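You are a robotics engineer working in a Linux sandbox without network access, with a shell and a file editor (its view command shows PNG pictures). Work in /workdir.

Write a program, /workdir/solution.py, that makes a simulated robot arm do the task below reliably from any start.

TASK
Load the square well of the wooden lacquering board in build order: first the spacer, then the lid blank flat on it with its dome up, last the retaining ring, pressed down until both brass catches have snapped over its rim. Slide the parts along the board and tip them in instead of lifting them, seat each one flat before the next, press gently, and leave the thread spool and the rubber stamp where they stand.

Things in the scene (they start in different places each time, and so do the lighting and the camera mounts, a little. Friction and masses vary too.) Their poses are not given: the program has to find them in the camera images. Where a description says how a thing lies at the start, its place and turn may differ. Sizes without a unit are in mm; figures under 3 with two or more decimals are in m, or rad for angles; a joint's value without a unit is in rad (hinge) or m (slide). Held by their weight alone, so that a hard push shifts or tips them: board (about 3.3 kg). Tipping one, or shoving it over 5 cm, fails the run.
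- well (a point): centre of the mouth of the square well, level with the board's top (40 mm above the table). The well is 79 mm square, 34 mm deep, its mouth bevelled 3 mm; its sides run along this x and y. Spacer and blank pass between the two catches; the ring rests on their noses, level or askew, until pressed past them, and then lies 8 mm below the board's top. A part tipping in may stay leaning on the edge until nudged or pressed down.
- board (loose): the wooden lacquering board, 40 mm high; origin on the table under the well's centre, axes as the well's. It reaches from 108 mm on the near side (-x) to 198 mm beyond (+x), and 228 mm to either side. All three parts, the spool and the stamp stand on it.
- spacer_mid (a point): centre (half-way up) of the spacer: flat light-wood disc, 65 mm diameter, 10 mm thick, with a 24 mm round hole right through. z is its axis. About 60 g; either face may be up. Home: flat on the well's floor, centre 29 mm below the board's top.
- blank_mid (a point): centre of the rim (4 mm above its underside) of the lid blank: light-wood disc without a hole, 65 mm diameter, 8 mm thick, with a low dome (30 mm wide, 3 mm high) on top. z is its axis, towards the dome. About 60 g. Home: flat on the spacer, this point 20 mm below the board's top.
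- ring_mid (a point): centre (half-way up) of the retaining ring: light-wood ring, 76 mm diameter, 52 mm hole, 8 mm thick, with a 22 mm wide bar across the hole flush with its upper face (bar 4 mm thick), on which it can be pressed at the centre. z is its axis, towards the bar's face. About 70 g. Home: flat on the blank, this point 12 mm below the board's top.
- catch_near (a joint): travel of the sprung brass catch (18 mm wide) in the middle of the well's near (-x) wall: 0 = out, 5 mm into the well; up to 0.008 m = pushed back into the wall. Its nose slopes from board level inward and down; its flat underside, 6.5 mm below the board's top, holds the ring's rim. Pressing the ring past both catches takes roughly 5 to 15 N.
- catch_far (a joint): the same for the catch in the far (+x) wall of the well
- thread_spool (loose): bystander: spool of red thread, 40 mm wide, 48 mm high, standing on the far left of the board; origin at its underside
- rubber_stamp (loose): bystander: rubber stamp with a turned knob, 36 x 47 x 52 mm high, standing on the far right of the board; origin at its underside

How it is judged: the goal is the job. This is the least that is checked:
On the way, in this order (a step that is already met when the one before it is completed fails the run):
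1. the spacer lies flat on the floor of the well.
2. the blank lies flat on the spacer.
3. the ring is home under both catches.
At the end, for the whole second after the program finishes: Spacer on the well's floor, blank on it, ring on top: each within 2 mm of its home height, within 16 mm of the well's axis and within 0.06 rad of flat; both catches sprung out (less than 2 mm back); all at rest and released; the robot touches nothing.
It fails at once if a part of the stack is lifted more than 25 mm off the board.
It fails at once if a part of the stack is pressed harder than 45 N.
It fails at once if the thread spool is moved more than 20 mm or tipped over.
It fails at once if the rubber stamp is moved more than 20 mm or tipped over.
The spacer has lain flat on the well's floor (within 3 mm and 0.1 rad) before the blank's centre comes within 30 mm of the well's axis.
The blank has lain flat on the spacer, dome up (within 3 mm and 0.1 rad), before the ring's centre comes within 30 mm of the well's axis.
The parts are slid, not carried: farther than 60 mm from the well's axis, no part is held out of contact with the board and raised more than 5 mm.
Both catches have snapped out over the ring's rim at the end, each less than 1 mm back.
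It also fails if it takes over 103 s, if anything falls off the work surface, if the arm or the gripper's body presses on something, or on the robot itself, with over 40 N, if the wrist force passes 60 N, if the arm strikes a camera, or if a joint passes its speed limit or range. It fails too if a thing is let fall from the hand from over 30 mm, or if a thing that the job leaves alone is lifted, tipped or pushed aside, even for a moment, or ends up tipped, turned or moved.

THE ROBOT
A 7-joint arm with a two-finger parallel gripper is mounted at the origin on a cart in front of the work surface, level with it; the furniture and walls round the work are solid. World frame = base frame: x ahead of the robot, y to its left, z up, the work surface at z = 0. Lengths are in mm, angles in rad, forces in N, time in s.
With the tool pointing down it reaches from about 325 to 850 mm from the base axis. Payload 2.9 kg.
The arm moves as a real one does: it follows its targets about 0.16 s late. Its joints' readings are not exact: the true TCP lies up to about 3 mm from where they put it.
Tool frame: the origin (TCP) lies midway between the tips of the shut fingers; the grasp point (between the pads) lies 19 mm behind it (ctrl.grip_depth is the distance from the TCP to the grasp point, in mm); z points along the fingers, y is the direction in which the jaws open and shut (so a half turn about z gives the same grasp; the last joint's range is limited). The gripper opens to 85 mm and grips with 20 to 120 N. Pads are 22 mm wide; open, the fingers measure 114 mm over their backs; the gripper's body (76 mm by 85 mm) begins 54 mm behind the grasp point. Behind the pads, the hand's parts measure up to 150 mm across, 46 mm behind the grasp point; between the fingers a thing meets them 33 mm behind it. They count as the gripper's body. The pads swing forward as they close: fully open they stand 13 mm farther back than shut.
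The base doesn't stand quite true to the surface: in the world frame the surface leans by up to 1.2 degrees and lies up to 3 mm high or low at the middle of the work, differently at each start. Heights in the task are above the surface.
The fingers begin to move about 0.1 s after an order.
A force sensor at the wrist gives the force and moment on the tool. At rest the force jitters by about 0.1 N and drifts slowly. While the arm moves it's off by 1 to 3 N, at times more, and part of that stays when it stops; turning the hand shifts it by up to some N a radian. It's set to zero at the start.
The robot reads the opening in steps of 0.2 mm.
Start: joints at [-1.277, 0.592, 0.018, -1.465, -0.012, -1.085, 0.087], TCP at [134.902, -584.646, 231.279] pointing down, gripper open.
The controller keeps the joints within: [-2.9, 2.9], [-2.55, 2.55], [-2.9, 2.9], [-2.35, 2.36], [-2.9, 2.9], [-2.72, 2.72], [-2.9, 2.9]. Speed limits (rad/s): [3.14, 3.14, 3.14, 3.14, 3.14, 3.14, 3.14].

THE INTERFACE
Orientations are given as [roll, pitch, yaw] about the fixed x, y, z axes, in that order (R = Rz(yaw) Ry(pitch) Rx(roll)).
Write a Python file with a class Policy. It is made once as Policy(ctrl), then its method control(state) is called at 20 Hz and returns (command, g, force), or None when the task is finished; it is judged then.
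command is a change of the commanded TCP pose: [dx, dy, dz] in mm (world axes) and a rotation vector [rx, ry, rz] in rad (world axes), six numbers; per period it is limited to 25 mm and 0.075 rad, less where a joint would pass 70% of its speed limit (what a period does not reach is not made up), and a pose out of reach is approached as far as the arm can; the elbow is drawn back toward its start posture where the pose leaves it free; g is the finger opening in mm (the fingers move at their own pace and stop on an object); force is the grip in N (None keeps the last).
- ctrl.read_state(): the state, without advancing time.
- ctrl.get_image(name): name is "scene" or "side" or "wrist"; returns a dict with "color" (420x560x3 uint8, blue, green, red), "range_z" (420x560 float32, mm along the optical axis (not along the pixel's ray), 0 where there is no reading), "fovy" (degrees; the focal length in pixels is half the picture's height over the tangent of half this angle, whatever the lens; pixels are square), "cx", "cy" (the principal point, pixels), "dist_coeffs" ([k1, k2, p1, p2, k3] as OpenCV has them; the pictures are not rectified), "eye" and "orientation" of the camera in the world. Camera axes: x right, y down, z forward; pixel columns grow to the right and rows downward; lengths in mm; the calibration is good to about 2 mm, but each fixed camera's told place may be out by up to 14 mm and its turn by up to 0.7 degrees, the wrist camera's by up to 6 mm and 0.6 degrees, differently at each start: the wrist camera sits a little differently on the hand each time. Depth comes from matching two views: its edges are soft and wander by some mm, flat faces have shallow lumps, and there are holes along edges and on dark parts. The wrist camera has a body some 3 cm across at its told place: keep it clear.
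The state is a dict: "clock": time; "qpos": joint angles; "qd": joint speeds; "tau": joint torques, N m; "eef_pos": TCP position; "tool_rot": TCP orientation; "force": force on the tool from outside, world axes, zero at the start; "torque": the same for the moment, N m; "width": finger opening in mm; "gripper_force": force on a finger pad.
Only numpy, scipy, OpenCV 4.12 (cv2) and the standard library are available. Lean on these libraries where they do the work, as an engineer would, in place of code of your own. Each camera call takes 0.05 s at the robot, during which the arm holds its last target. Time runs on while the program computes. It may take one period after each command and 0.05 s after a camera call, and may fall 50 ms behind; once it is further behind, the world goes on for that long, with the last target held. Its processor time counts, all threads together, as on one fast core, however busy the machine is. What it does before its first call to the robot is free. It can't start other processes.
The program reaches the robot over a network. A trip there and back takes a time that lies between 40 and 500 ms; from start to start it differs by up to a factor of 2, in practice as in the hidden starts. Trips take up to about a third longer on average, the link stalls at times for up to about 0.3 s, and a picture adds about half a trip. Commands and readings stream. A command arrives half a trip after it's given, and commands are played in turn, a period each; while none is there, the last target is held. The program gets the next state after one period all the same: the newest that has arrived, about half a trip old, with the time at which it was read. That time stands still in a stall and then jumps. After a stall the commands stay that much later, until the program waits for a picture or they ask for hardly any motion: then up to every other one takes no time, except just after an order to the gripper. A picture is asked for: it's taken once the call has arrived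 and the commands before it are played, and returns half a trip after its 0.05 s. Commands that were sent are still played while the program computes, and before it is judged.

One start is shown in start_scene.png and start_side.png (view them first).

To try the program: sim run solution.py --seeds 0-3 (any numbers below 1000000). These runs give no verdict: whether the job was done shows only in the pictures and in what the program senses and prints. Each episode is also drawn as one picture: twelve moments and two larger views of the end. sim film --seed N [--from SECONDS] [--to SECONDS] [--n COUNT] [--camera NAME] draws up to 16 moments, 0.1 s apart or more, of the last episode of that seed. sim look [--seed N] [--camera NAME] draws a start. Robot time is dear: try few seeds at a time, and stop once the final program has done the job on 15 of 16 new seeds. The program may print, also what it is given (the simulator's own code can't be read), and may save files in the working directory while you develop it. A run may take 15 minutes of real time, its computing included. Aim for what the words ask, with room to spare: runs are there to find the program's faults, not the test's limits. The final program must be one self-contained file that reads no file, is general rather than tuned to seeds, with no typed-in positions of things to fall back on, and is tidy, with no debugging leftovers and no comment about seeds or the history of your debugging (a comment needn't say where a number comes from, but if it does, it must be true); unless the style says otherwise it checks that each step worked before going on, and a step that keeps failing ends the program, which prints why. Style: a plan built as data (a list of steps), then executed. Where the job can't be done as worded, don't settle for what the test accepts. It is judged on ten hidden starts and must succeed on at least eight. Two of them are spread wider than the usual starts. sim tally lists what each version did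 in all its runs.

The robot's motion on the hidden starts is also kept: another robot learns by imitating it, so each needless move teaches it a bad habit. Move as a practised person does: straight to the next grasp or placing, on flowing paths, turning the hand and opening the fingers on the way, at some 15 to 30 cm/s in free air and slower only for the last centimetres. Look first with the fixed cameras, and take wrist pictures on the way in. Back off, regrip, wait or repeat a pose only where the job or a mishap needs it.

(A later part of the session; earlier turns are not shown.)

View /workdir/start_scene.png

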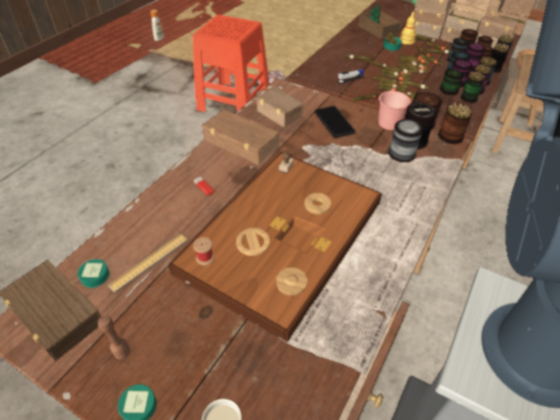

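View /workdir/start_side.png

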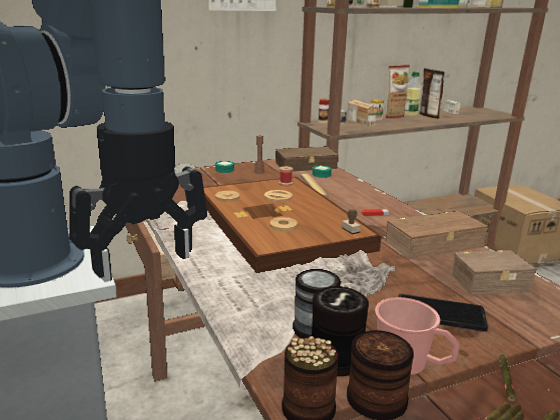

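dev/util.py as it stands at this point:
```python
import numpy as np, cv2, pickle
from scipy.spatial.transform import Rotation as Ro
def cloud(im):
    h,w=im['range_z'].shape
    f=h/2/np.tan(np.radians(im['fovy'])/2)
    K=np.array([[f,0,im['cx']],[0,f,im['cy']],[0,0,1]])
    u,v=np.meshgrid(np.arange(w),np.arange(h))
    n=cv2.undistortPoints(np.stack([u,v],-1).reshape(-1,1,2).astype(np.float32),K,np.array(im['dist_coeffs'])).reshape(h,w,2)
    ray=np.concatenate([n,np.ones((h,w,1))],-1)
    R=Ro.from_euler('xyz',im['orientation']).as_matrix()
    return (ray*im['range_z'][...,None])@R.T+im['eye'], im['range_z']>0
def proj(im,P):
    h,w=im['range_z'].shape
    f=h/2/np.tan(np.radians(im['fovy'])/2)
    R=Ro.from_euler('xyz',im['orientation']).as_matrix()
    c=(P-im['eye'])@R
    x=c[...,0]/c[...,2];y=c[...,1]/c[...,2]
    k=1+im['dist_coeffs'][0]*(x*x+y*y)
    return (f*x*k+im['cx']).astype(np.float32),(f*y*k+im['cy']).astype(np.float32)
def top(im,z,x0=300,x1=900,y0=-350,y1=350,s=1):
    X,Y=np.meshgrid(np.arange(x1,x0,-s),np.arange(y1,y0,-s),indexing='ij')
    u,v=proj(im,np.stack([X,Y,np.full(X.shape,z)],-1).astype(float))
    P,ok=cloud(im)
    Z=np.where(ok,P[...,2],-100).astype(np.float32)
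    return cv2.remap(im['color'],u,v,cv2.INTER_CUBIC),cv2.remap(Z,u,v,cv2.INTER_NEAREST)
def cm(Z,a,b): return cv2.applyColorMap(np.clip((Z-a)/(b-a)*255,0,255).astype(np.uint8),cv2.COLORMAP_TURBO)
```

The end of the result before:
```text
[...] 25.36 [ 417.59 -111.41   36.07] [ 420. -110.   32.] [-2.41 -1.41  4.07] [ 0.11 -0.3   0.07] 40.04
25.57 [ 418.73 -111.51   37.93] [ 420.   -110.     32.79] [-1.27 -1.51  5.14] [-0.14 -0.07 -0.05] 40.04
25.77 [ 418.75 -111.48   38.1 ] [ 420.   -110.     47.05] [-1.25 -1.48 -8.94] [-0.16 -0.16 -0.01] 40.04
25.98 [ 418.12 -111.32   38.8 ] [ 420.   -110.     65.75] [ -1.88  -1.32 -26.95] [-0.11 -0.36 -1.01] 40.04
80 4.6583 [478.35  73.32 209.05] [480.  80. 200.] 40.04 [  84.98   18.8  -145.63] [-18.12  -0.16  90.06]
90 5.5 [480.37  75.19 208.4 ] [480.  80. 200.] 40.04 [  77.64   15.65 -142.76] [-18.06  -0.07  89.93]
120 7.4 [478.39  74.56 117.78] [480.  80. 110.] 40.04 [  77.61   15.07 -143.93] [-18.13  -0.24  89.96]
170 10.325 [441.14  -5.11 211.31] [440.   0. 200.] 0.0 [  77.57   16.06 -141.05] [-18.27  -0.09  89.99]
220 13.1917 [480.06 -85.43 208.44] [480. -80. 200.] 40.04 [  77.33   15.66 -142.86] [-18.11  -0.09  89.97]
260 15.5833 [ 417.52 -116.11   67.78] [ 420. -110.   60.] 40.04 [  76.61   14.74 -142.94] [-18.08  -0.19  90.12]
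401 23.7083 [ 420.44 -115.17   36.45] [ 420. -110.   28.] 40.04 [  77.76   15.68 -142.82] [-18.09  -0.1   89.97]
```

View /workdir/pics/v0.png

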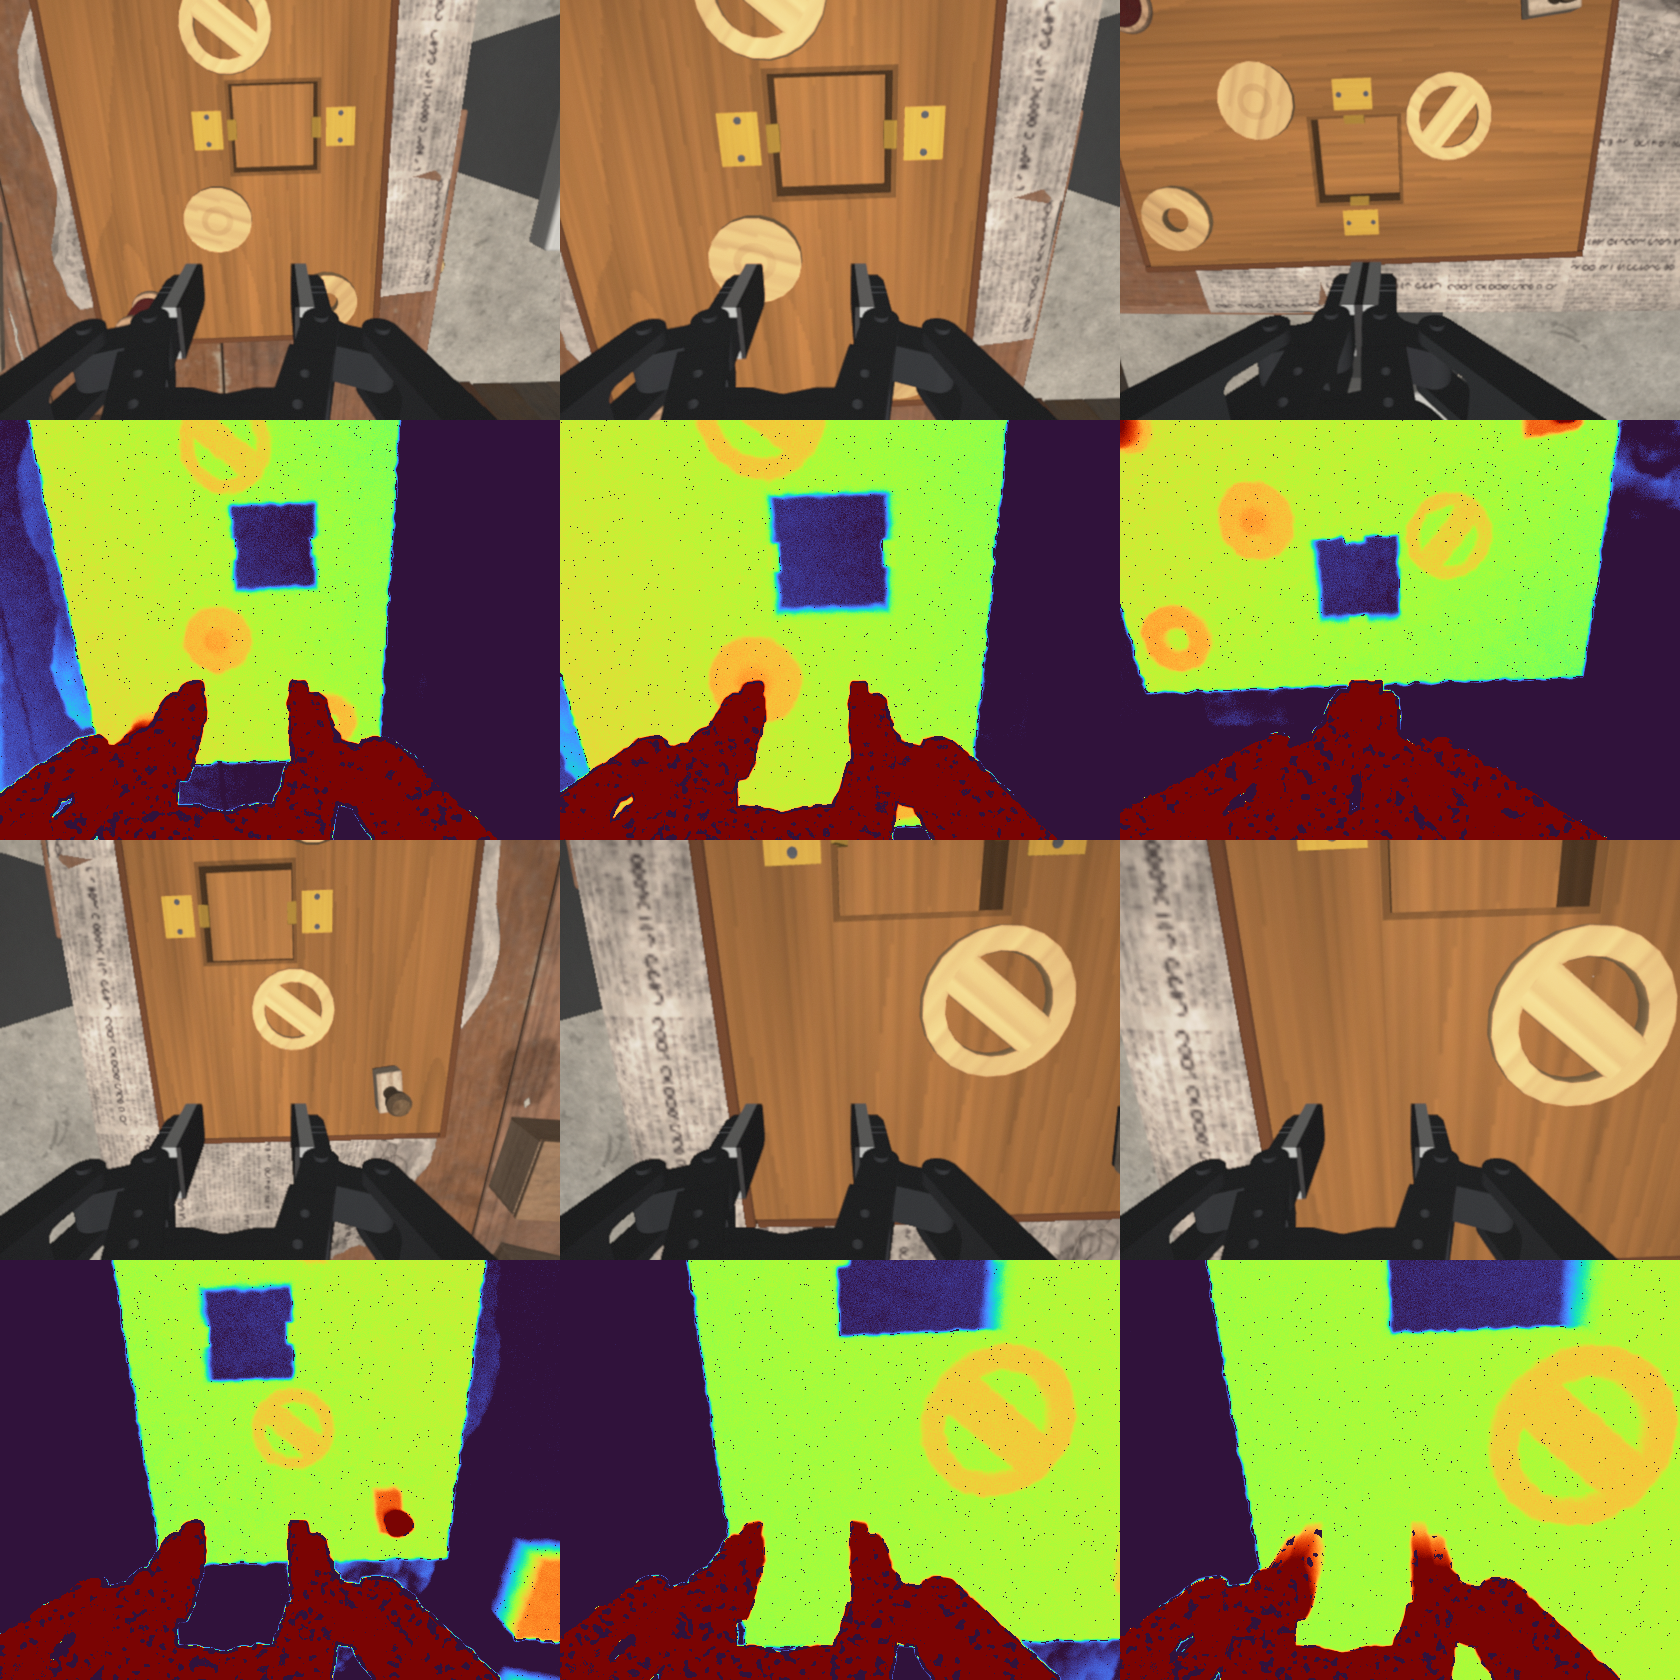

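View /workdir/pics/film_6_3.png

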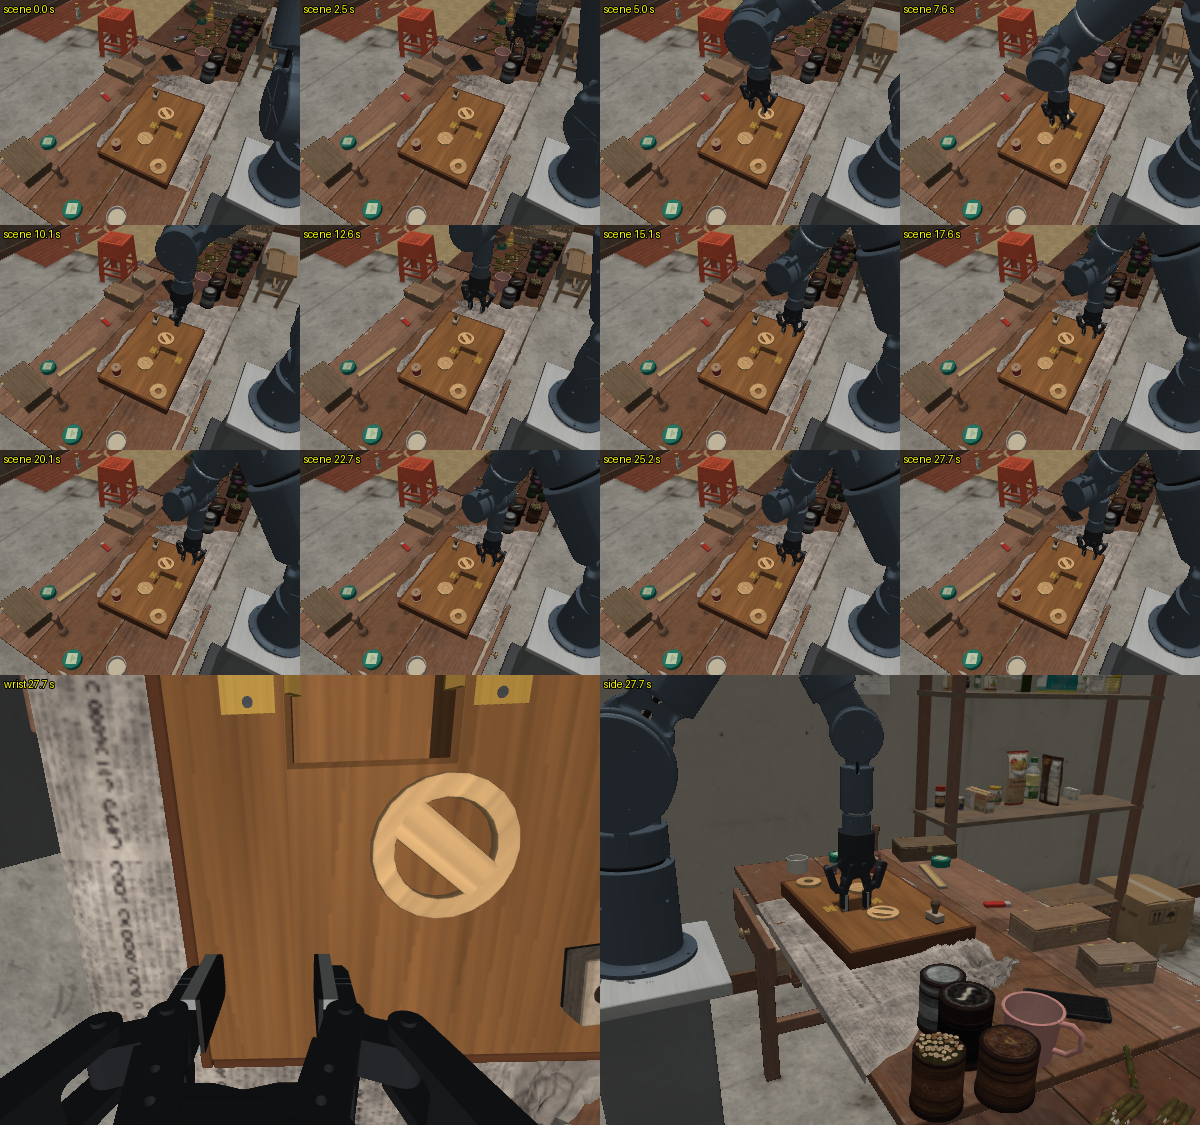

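```bash
cd /workdir; cat > dev/v3.py <<'E'
import sys,glob; sys.path.insert(0,'dev')
from util import *
np.set_printoptions(precision=2,suppress=True,linewidth=200)
out=[];out2=[]
for k,f in enumerate(sorted(glob.glob('dev/data/probe*'))):
    log,ims=pickle.load(open(f,'rb'))
    W=[i for i in ims if i[0]=='wrist']
    for n,im,st,j in ims:
        P,ok=cloud(im)
        m=ok&(abs(P[...,2]-40)<12)&(np.hypot(P[...,0]-490,P[...,1])<170)
        Q=P[m]; A=np.c_[Q[:,:2]-[480,0],np.ones(len(Q))]; w=np.ones(len(Q),bool)
        for t in (5,3,2,1.5,1.5):
            c=np.linalg.lstsq(A[w],Q[w,2],rcond=None)[0]; r=Q[:,2]-A@c; w=abs(r)<t
        hsv=cv2.cvtColor(im['color'],cv2.COLOR_BGR2HSV)
        b=((hsv[...,0]>=19)&(hsv[...,0]<32)&(hsv[...,1]>140)&(hsv[...,2]>150)).astype(np.uint8)
        b=cv2.morphologyEx(b,cv2.MORPH_CLOSE,np.ones((3,3)))
        cs=[c_ for c_ in cv2.findContours(b,cv2.RETR_EXTERNAL,cv2.CHAIN_APPROX_NONE)[0] if cv2.contourArea(c_)>500]
        res=[]
        for c_ in cs:
            pts=P[c_[:,0,1],c_[:,0,0]][ok[c_[:,0,1],c_[:,0,0]]]
            rr=cv2.minAreaRect(pts[:,:2].astype(np.float32)); res.append(np.r_[rr[0],rr[1]])
        print(n,j,np.degrees(c[:2]),c[2].round(2),r[w].std().round(2),*sorted(res,key=lambda a:a[0]))
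    out.append(cv2.resize(W[2][1]['color'][50:220,140:400],None,fx=4,fy=4,interpolation=cv2.INTER_CUBIC))
    out2.append(cv2.resize(W[-1][1]['color'][240:410,130:390],None,fx=4,fy=4,interpolation=cv2.INTER_CUBIC))
cv2.imwrite('pics/v.png',np.vstack([np.hstack(out),np.hstack(out2)]))
E
python3 dev/v3.py
```

View /workdir/pics/v.png

```text
scene 0 [1.54 0.17] 34.85 0.85
wrist 80 [1.31 0.59] 36.0 0.68 [406.1   20.93  25.47  33.94] [526.71  24.78  26.12  34.16]
wrist 90 [1.31 0.59] 35.95 0.68 [406.1   20.95  26.13  33.92] [526.65  24.85  26.02  34.02]
wrist 120 [1.34 0.54] 36.53 0.64 [405.79  19.93  26.14  33.94] [526.18  23.68  26.05  33.93]
wrist 170 [0.79 0.85] 36.19 0.68 [404.94  18.45  26.06  33.66] [525.19  22.21  25.77  34.02]
wrist 220 [0.6  0.36] 36.27 0.68 [408.33  17.24  26.31  33.82] [528.83  21.16  25.62  34.17]
wrist 260 [0.63 0.19] 36.3 0.61 [410.21   4.09  26.24  10.76] [530.76   5.93  27.13   6.48]
side 260 [0.29 0.13] 29.54 0.85
scene 260 [ 1.45 -0.24] 35.28 0.85
wrist 401 [0.64 0.12] 36.45 0.6 [410.61   0.53  26.14   3.84]
scene 0 [0.43 1.37] 31.95 0.84
wrist 80 [-0.14  0.93] 35.71 0.68 [437.57  -5.85  33.32  25.4 ] [555.2  -31.78  33.52  25.8 ]
wrist 90 [-0.13  0.92] 35.73 0.68 [437.24  -6.2   33.49  25.56] [554.81 -32.15  33.57  26.13]
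wrist 120 [-0.12  0.85] 36.41 0.64 [437.67  -6.99  33.82  25.81] [555.29 -33.04  33.97  26.99]
wrist 170 [0.05 0.8 ] 35.93 0.68 [434.37 -15.56  33.52  25.48] [552.27 -41.63  33.64  25.75]
wrist 220 [0.22 1.  ] 36.3 0.68 [444.97 -18.29  33.44  25.58] [562.7  -44.3   33.51  25.78]
wrist 260 [0.23 0.85] 37.24 0.62 [445.2  -20.06  34.01  25.95] [541.45 -40.94  18.55   7.67] [562.92 -46.11  34.31  28.  ]
side 260 [1.27 1.07] 45.82 0.84
scene 260 [0.23 1.26] 31.93 0.84
wrist 401 [0.24 0.81] 37.43 0.6 [445.3  -20.17  34.25  26.01] [467.1  -24.09  20.18   8.9 ] [541.48 -41.22  18.58   8.38] [550.65 -50.68  11.36  25.93]
```

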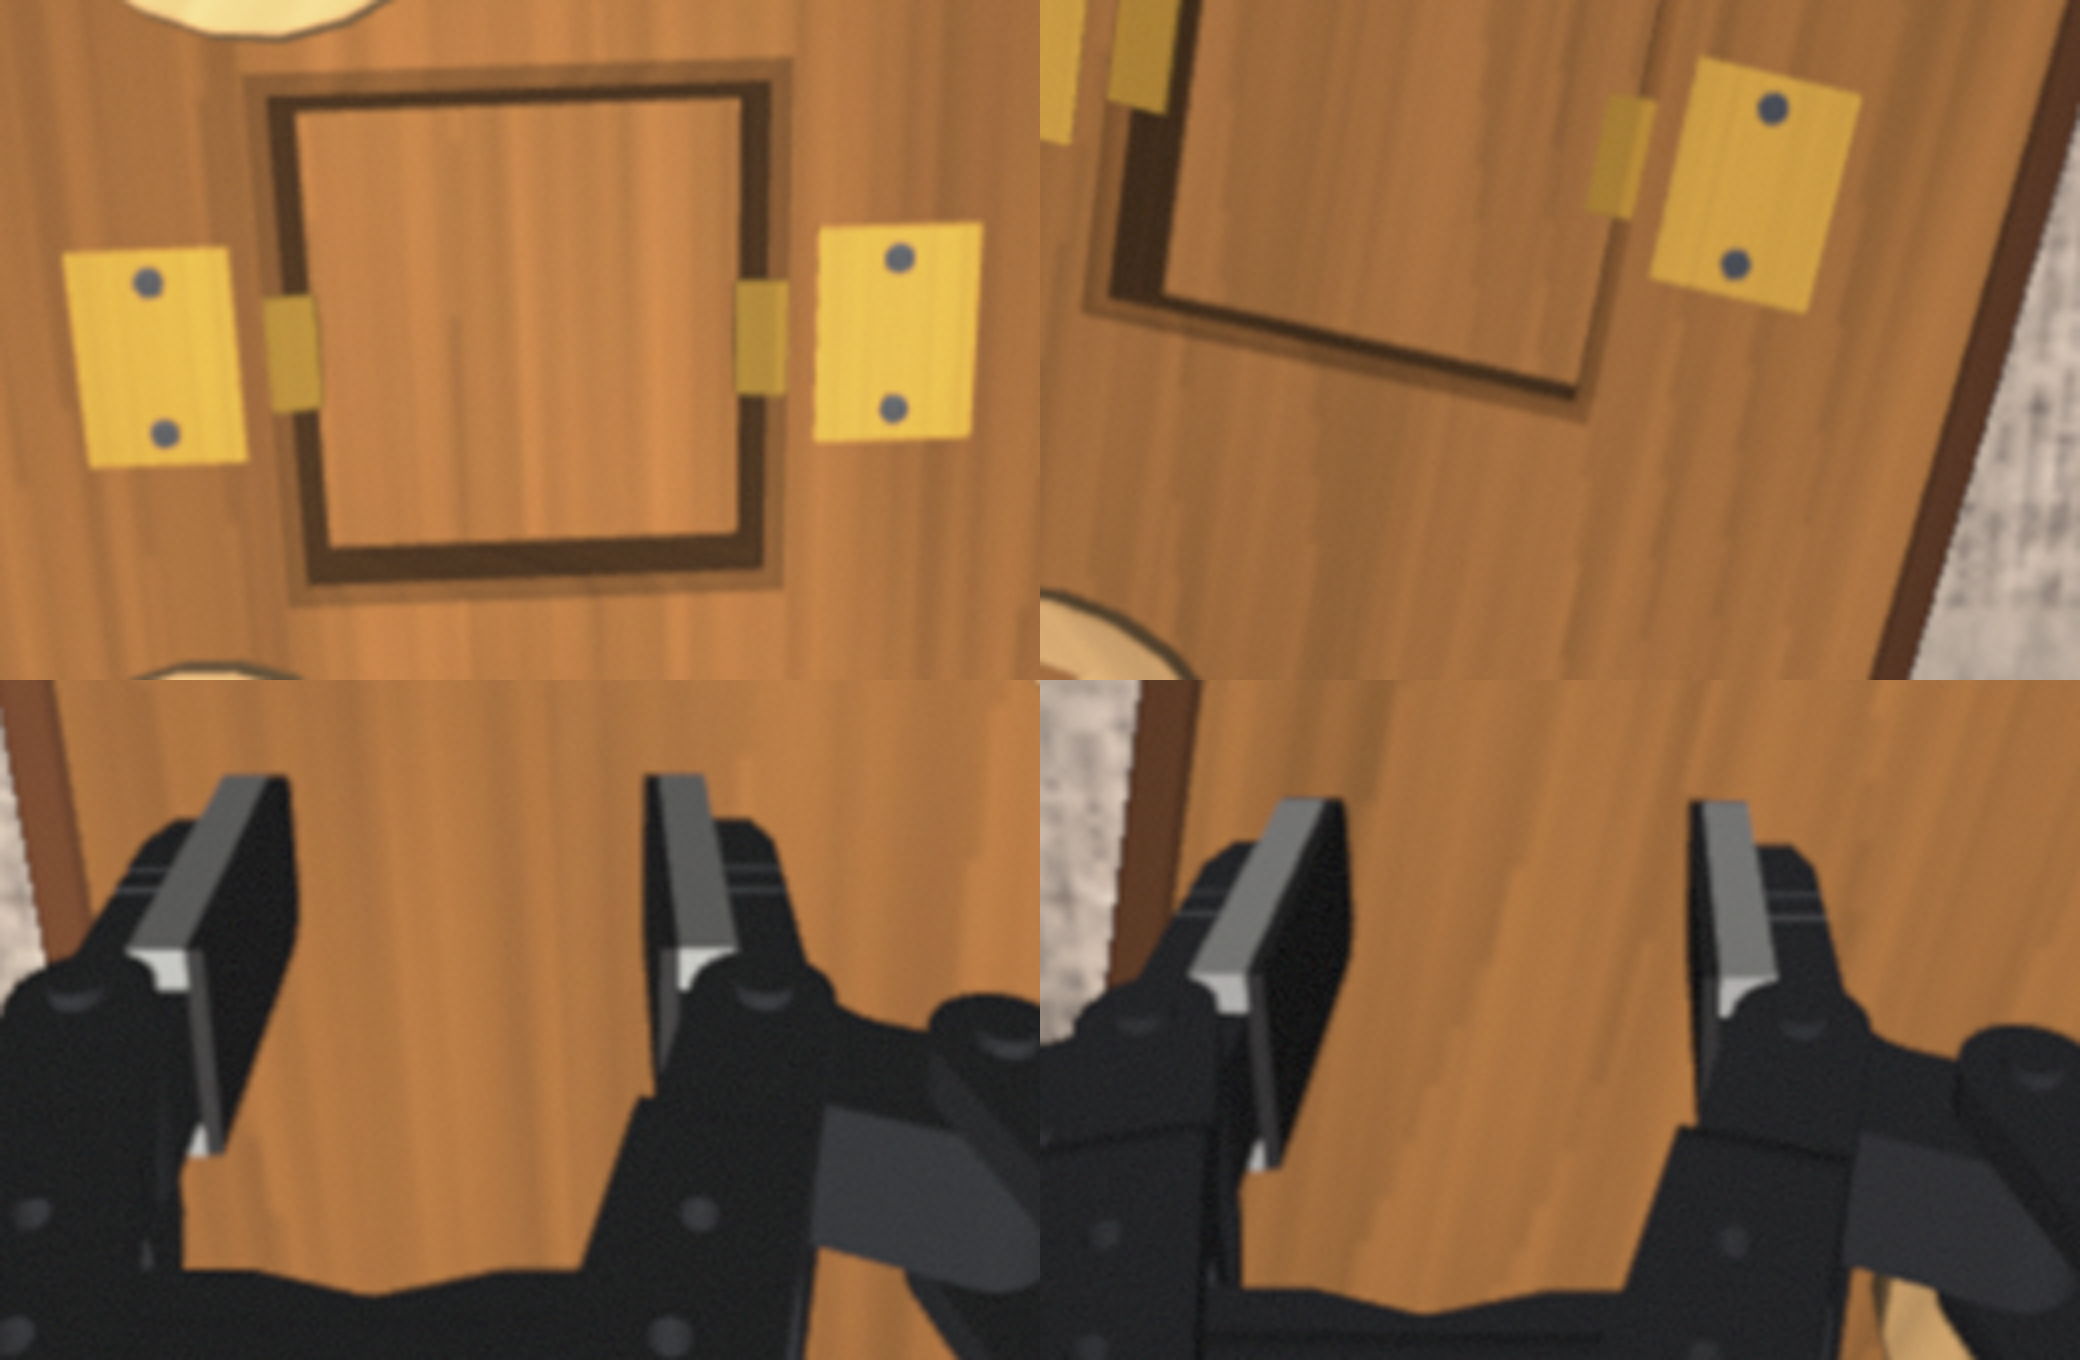

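```bash
cd /workdir; cat > dev/model.py <<'E'
"""My own rough model of the well, built from the task text."""
import numpy as np, mujoco
def mesh(n,v): return f'<mesh name="{n}" vertex="{" ".join("%.6f"%(x/1000) for x in np.ravel(v))}"/>'
def annulus(n,ri,ro,h,N,mass):
    a=[];g=[]
    for i in range(N):
        v=[[r*np.cos(t),r*np.sin(t),z] for r in(ri,ro) for t in(2*np.pi*i/N,2*np.pi*(i+1)/N) for z in(-h/2,h/2)]
        a.append(mesh(f'{n}{i}',v)); g.append(f'<geom type="mesh" mesh="{n}{i}" mass="{mass/N}" rgba=".9 .8 .5 1"/>')
    return ''.join(a),''.join(g)
def build(mu,muf,w,muc=0.2,tip=-6.0):
    A='';G=''
    for k in range(4):
        c,s=np.cos(k*np.pi/2),np.sin(k*np.pi/2)
        v=[[c*x-s*y,s*x+c*y,z] for x,z in((42.5,0),(39.5,-3),(39.5,-40),(230,-40),(230,0)) for y in(-230,230)]
        A+=mesh(f'w{k}',v); G+=f'<geom type="mesh" mesh="w{k}" contype="2" conaffinity="5" rgba=".6 .35 .15 1"/>'
    A+=mesh('c',[[x,y,z] for x,z in((42.5,-0.05),(34.5,tip),(34.5,-6.5),(55,-6.5),(55,-0.05)) for y in(-9,9)])
    a1,g1=annulus('s',12,32.5,10,20,.06);a2,g2=annulus('r',26,38,8,24,.06)
    A+=mesh('d',[[r*np.cos(t),r*np.sin(t),4+3*(1-(r/15)**2)] for r in(1,6,11,15) for t in np.arange(16)*np.pi/8])
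    C=''.join(f'<body euler="0 0 {e}"><joint type="slide" axis="1 0 0" range="0 .008" stiffness="400" springref="-.002" damping="3" armature=".02" solreflimit=".004 1"/><geom type="mesh" mesh="c" mass=".01" contype="2" conaffinity="5" priority="1" friction="{muc}" rgba=".8 .7 .1 1"/></body>' for e in(0,180))
    F=''.join(f'<body><joint type="slide" axis="0 {s} 0" damping="50" armature="1" name="f{s}"/><geom type="box" size=".011 .00375 .02" pos="0 {s*.00375} .02" priority="2" friction="{muf}" contype="4" conaffinity="3" mass=".01" rgba=".1 .1 .1 1"/></body>' for s in(1,-1))
    x=f'''<mujoco><option timestep=".001" cone="elliptic" impratio="5" integrator="implicitfast"/>
<default><geom friction="{mu}" solref=".004 1" solimp=".95 .99 .001" contype="1" conaffinity="7"/></default>
<asset>{A}{a1}{a2}</asset><worldbody><light pos="0 0 1"/>{G}<geom type="box" size=".05 .05 .003" pos="0 0 -.037" contype="2" conaffinity="5"/>
<body name="spacer"><freejoint/>{g1}</body>
<body name="blank"><freejoint/><geom type="cylinder" size=".0325 .004" mass=".058"/><geom type="mesh" mesh="d" mass=".002"/></body>
<body name="ring"><freejoint/>{g2}<geom type="box" size=".028 .011 .002" pos="0 0 .002" mass=".01"/></body>{C}
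<body gravcomp="1"><inertial pos="0 0 0" mass="2" diaginertia=".01 .01 .01"/><joint name="x" type="slide" axis="1 0 0" damping="400"/><joint name="y" type="slide" axis="0 1 0" damping="400"/><joint name="z" type="slide" axis="0 0 1" damping="400"/><joint name="a" axis="0 0 1" damping="2"/>{F}</body>
</worldbody><actuator><position joint="x" kp="20000"/><position joint="y" kp="20000"/><position joint="z" kp="20000"/><position joint="a" kp="100"/><position joint="f1" kp="5000"/><position joint="f-1" kp="5000"/></actuator></mujoco>'''
    return mujoco.MjModel.from_xml_string(x)
RAD=[32.5,32.5,38];TH=[10,8,8];HOME=[-29,-20,-12]
class Sim:
    def __init__(s,part,rng,mu,muf,w,**k):
        s.m=build(mu,muf,w,**k); s.d=mujoco.MjData(s.m); s.part=part; s.w=w; s.rng=rng; s.fmax=np.zeros(2)
        for i in range(3):
            if i<part: s.put(i,[*rng.uniform(-6,6,2),HOME[i]])
            else: s.put(i,[-200+90*i,200,TH[i]/2])
    def put(s,i,p):
        a=s.rng.uniform(0,6.3); s.d.qpos[7*i:7*i+7]=[*(np.array(p)/1000),np.cos(a/2),0,0,np.sin(a/2)]
    def hand(s,p,yaw,w):
        v=[*(np.array(p)/1000),yaw,w/2000,w/2000]; s.d.qpos[-6:]=v; s.d.ctrl[:]=v
    def move(s,p,v,fstop=1e9):
        p0=s.d.ctrl[:3].copy(); p=np.array(p)/1000; n=max(1,int(np.linalg.norm(p-p0)*1e6/v/5)); f=np.zeros(3)
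        for i in range(1,n+1):
            s.d.ctrl[:3]=p0+(p-p0)*i/n; mujoco.mj_step(s.m,s.d,5)
            f=.8*f+.2*s.d.qfrc_constraint[-6:-3]; s.fmax=np.maximum(s.fmax,[np.hypot(*f[:2]),abs(f[2])])
            if np.linalg.norm(f)>fstop: return False
        return True
    def wait(s,t): mujoco.mj_step(s.m,s.d,int(t*1000))
    def pose(s,i=None):
        i=s.part if i is None else i
        q=s.d.qpos[7*i:7*i+7]; w,x,y,z=q[3:]
        return q[:3]*1000,np.degrees(np.arccos(np.clip(1-2*(x*x+y*y),-1,1)))
    def home(s):
        p,t=s.pose(); 
        return abs(p[2]-HOME[s.part])<1.5 and (t<3 or (s.part==0 and t>177)) and (s.part<2 or max(s.d.qpos[21:23])<.001)
E
cat > dev/e1.py <<'E'
import sys; sys.path.insert(0,'dev')
from model import *
from multiprocessing import Pool
import itertools
def trial(a):
    part,ang,w,v,end,lat,seed=a
    rng=np.random.default_rng(seed); mu=rng.uniform(.25,.7); muf=rng.uniform(.6,1.1)
    s=Sim(part,rng,mu,muf,w); u=-np.array([np.cos(np.radians(ang)),np.sin(np.radians(ang))]); n=np.array([-u[1],u[0]])
    e=rng.uniform(-lat,lat); z=rng.uniform(1.5,4); back=11+np.sqrt(RAD[part]**2-w*w/4)
    s.put(part,[*(-u*75+n*e),TH[part]/2]); s.hand([*(-u*(76+back)+n*e),z],np.arctan2(u[1],u[0]),w); s.wait(.05)
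    ok=s.move([*(u*(end-back)+n*e),z],v,12); s.wait(.5)
    p,t=s.pose()
    return s.home(),t,s.fmax[0],mu
if __name__=='__main__':
  with Pool(4) as P:
    for part in (0,1):
      for w,v,end in((30,40,4),(40,40,4),(30,100,4)):
        for ang in (0,20,45,70,90):
            r=P.map(trial,[(part,ang,w,v,end,1.5,i) for i in range(16)])
            print(part,w,v,end,ang,sum(x[0] for x in r),'maxF %.1f'%max(x[2] for x in r),[(round(x[1]),round(x[3],2)) for x in r if not x[0]],flush=True)
E
time python3 dev/e1.py
```

```text
0 30 40 4 0 4 maxF 4.2 [(27, 0.54), (27, 0.48), (28, 0.67), (26, 0.61), (26, 0.49), (27, 0.4), (27, 0.64), (28, 0.68), (27, 0.36), (27, 0.64), (27, 0.62), (28, 0.56)]
0 30 40 4 20 8 maxF 3.2 [(26, 0.54), (26, 0.48), (26, 0.67), (26, 0.49), (26, 0.64), (26, 0.68), (26, 0.64), (26, 0.62)]
0 30 40 4 45 8 maxF 3.2 [(36, 0.54), (26, 0.48), (37, 0.67), (40, 0.61), (37, 0.64), (60, 0.68), (37, 0.64), (36, 0.62)]
0 30 40 4 70 13 maxF 4.0 [(23, 0.67), (26, 0.64), (26, 0.68)]
0 30 40 4 90 12 maxF 4.6 [(25, 0.67), (25, 0.64), (25, 0.68), (24, 0.64)]
0 40 40 4 0 1 maxF 4.0 [(29, 0.54), (30, 0.48), (28, 0.37), (30, 0.67), (28, 0.61), (30, 0.49), (27, 0.53), (27, 0.4), (29, 0.64), (72, 0.68), (26, 0.31), (29, 0.36), (29, 0.64), (30, 0.62), (29, 0.56)]
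0 40 40 4 20 2 maxF 3.5 [(27, 0.54), (28, 0.48), (26, 0.37), (28, 0.67), (29, 0.61), (27, 0.49), (27, 0.53), (27, 0.4), (28, 0.64), (27, 0.68), (27, 0.36), (29, 0.64), (28, 0.62), (28, 0.56)]
0 40 40 4 45 9 maxF 3.1 [(37, 0.54), (39, 0.67), (39, 0.61), (44, 0.64), (66, 0.68), (26, 0.64), (37, 0.62)]
0 40 40 4 70 14 maxF 3.4 [(26, 0.67), (25, 0.68)]
0 40 40 4 90 6 maxF 4.0 [(29, 0.54), (30, 0.48), (30, 0.67), (30, 0.49), (30, 0.64), (29, 0.68), (29, 0.36), (29, 0.64), (30, 0.62), (29, 0.56)]
0 30 100 4 0 8 maxF 3.2 [(26, 0.54), (27, 0.48), (27, 0.67), (28, 0.64), (27, 0.68), (26, 0.64), (26, 0.62), (26, 0.56)]
0 30 100 4 20 15 maxF 4.1 [(26, 0.62)]
0 30 100 4 45 15 maxF 5.0 [(26, 0.64)]
0 30 100 4 70 16 maxF 3.6 []
0 30 100 4 90 16 maxF 3.1 []
1 30 40 4 0 3 maxF 2.9 [(18, 0.54), (18, 0.48), (19, 0.67), (17, 0.61), (18, 0.49), (18, 0.53), (16, 0.4), (17, 0.64), (18, 0.68), (17, 0.36), (19, 0.64), (18, 0.62), (18, 0.56)]
1 30 40 4 20 6 maxF 3.9 [(17, 0.54), (17, 0.48), (18, 0.67), (17, 0.49), (18, 0.53), (17, 0.68), (16, 0.36), (18, 0.64), (17, 0.62), (17, 0.56)]
1 30 40 4 45 14 maxF 4.0 [(17, 0.48), (17, 0.49)]
1 30 40 4 70 16 maxF 5.4 []
1 30 40 4 90 14 maxF 3.1 [(19, 0.67), (19, 0.53)]
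1 40 40 4 0 3 maxF 3.0 [(19, 0.54), (19, 0.48), (20, 0.67), (18, 0.61), (19, 0.49), (20, 0.53), (17, 0.4), (18, 0.64), (19, 0.68), (20, 0.36), (19, 0.64), (19, 0.62), (19, 0.56)]
1 40 40 4 20 6 maxF 4.1 [(17, 0.54), (17, 0.48), (18, 0.67), (18, 0.49), (18, 0.53), (17, 0.68), (17, 0.36), (18, 0.64), (17, 0.62), (17, 0.56)]
1 40 40 4 45 11 maxF 4.0 [(17, 0.54), (17, 0.48), (16, 0.49), (18, 0.64), (17, 0.62)]
1 40 40 4 70 16 maxF 3.0 []
1 40 40 4 90 9 maxF 3.6 [(19, 0.54), (19, 0.48), (20, 0.67), (20, 0.53), (19, 0.68), (20, 0.64), (19, 0.56)]
1 30 100 4 0 11 maxF 4.7 [(17, 0.49), (17, 0.53), (17, 0.68), (18, 0.64), (17, 0.62)]
1 30 100 4 20 12 maxF 5.7 [(18, 0.67), (17, 0.53), (16, 0.68), (17, 0.64)]
1 30 100 4 45 16 maxF 5.1 []
1 30 100 4 70 16 maxF 4.6 []
1 30 100 4 90 16 maxF 6.6 []

real	1m7.991s
user	4m22.252s
sys	0m0.416s
```

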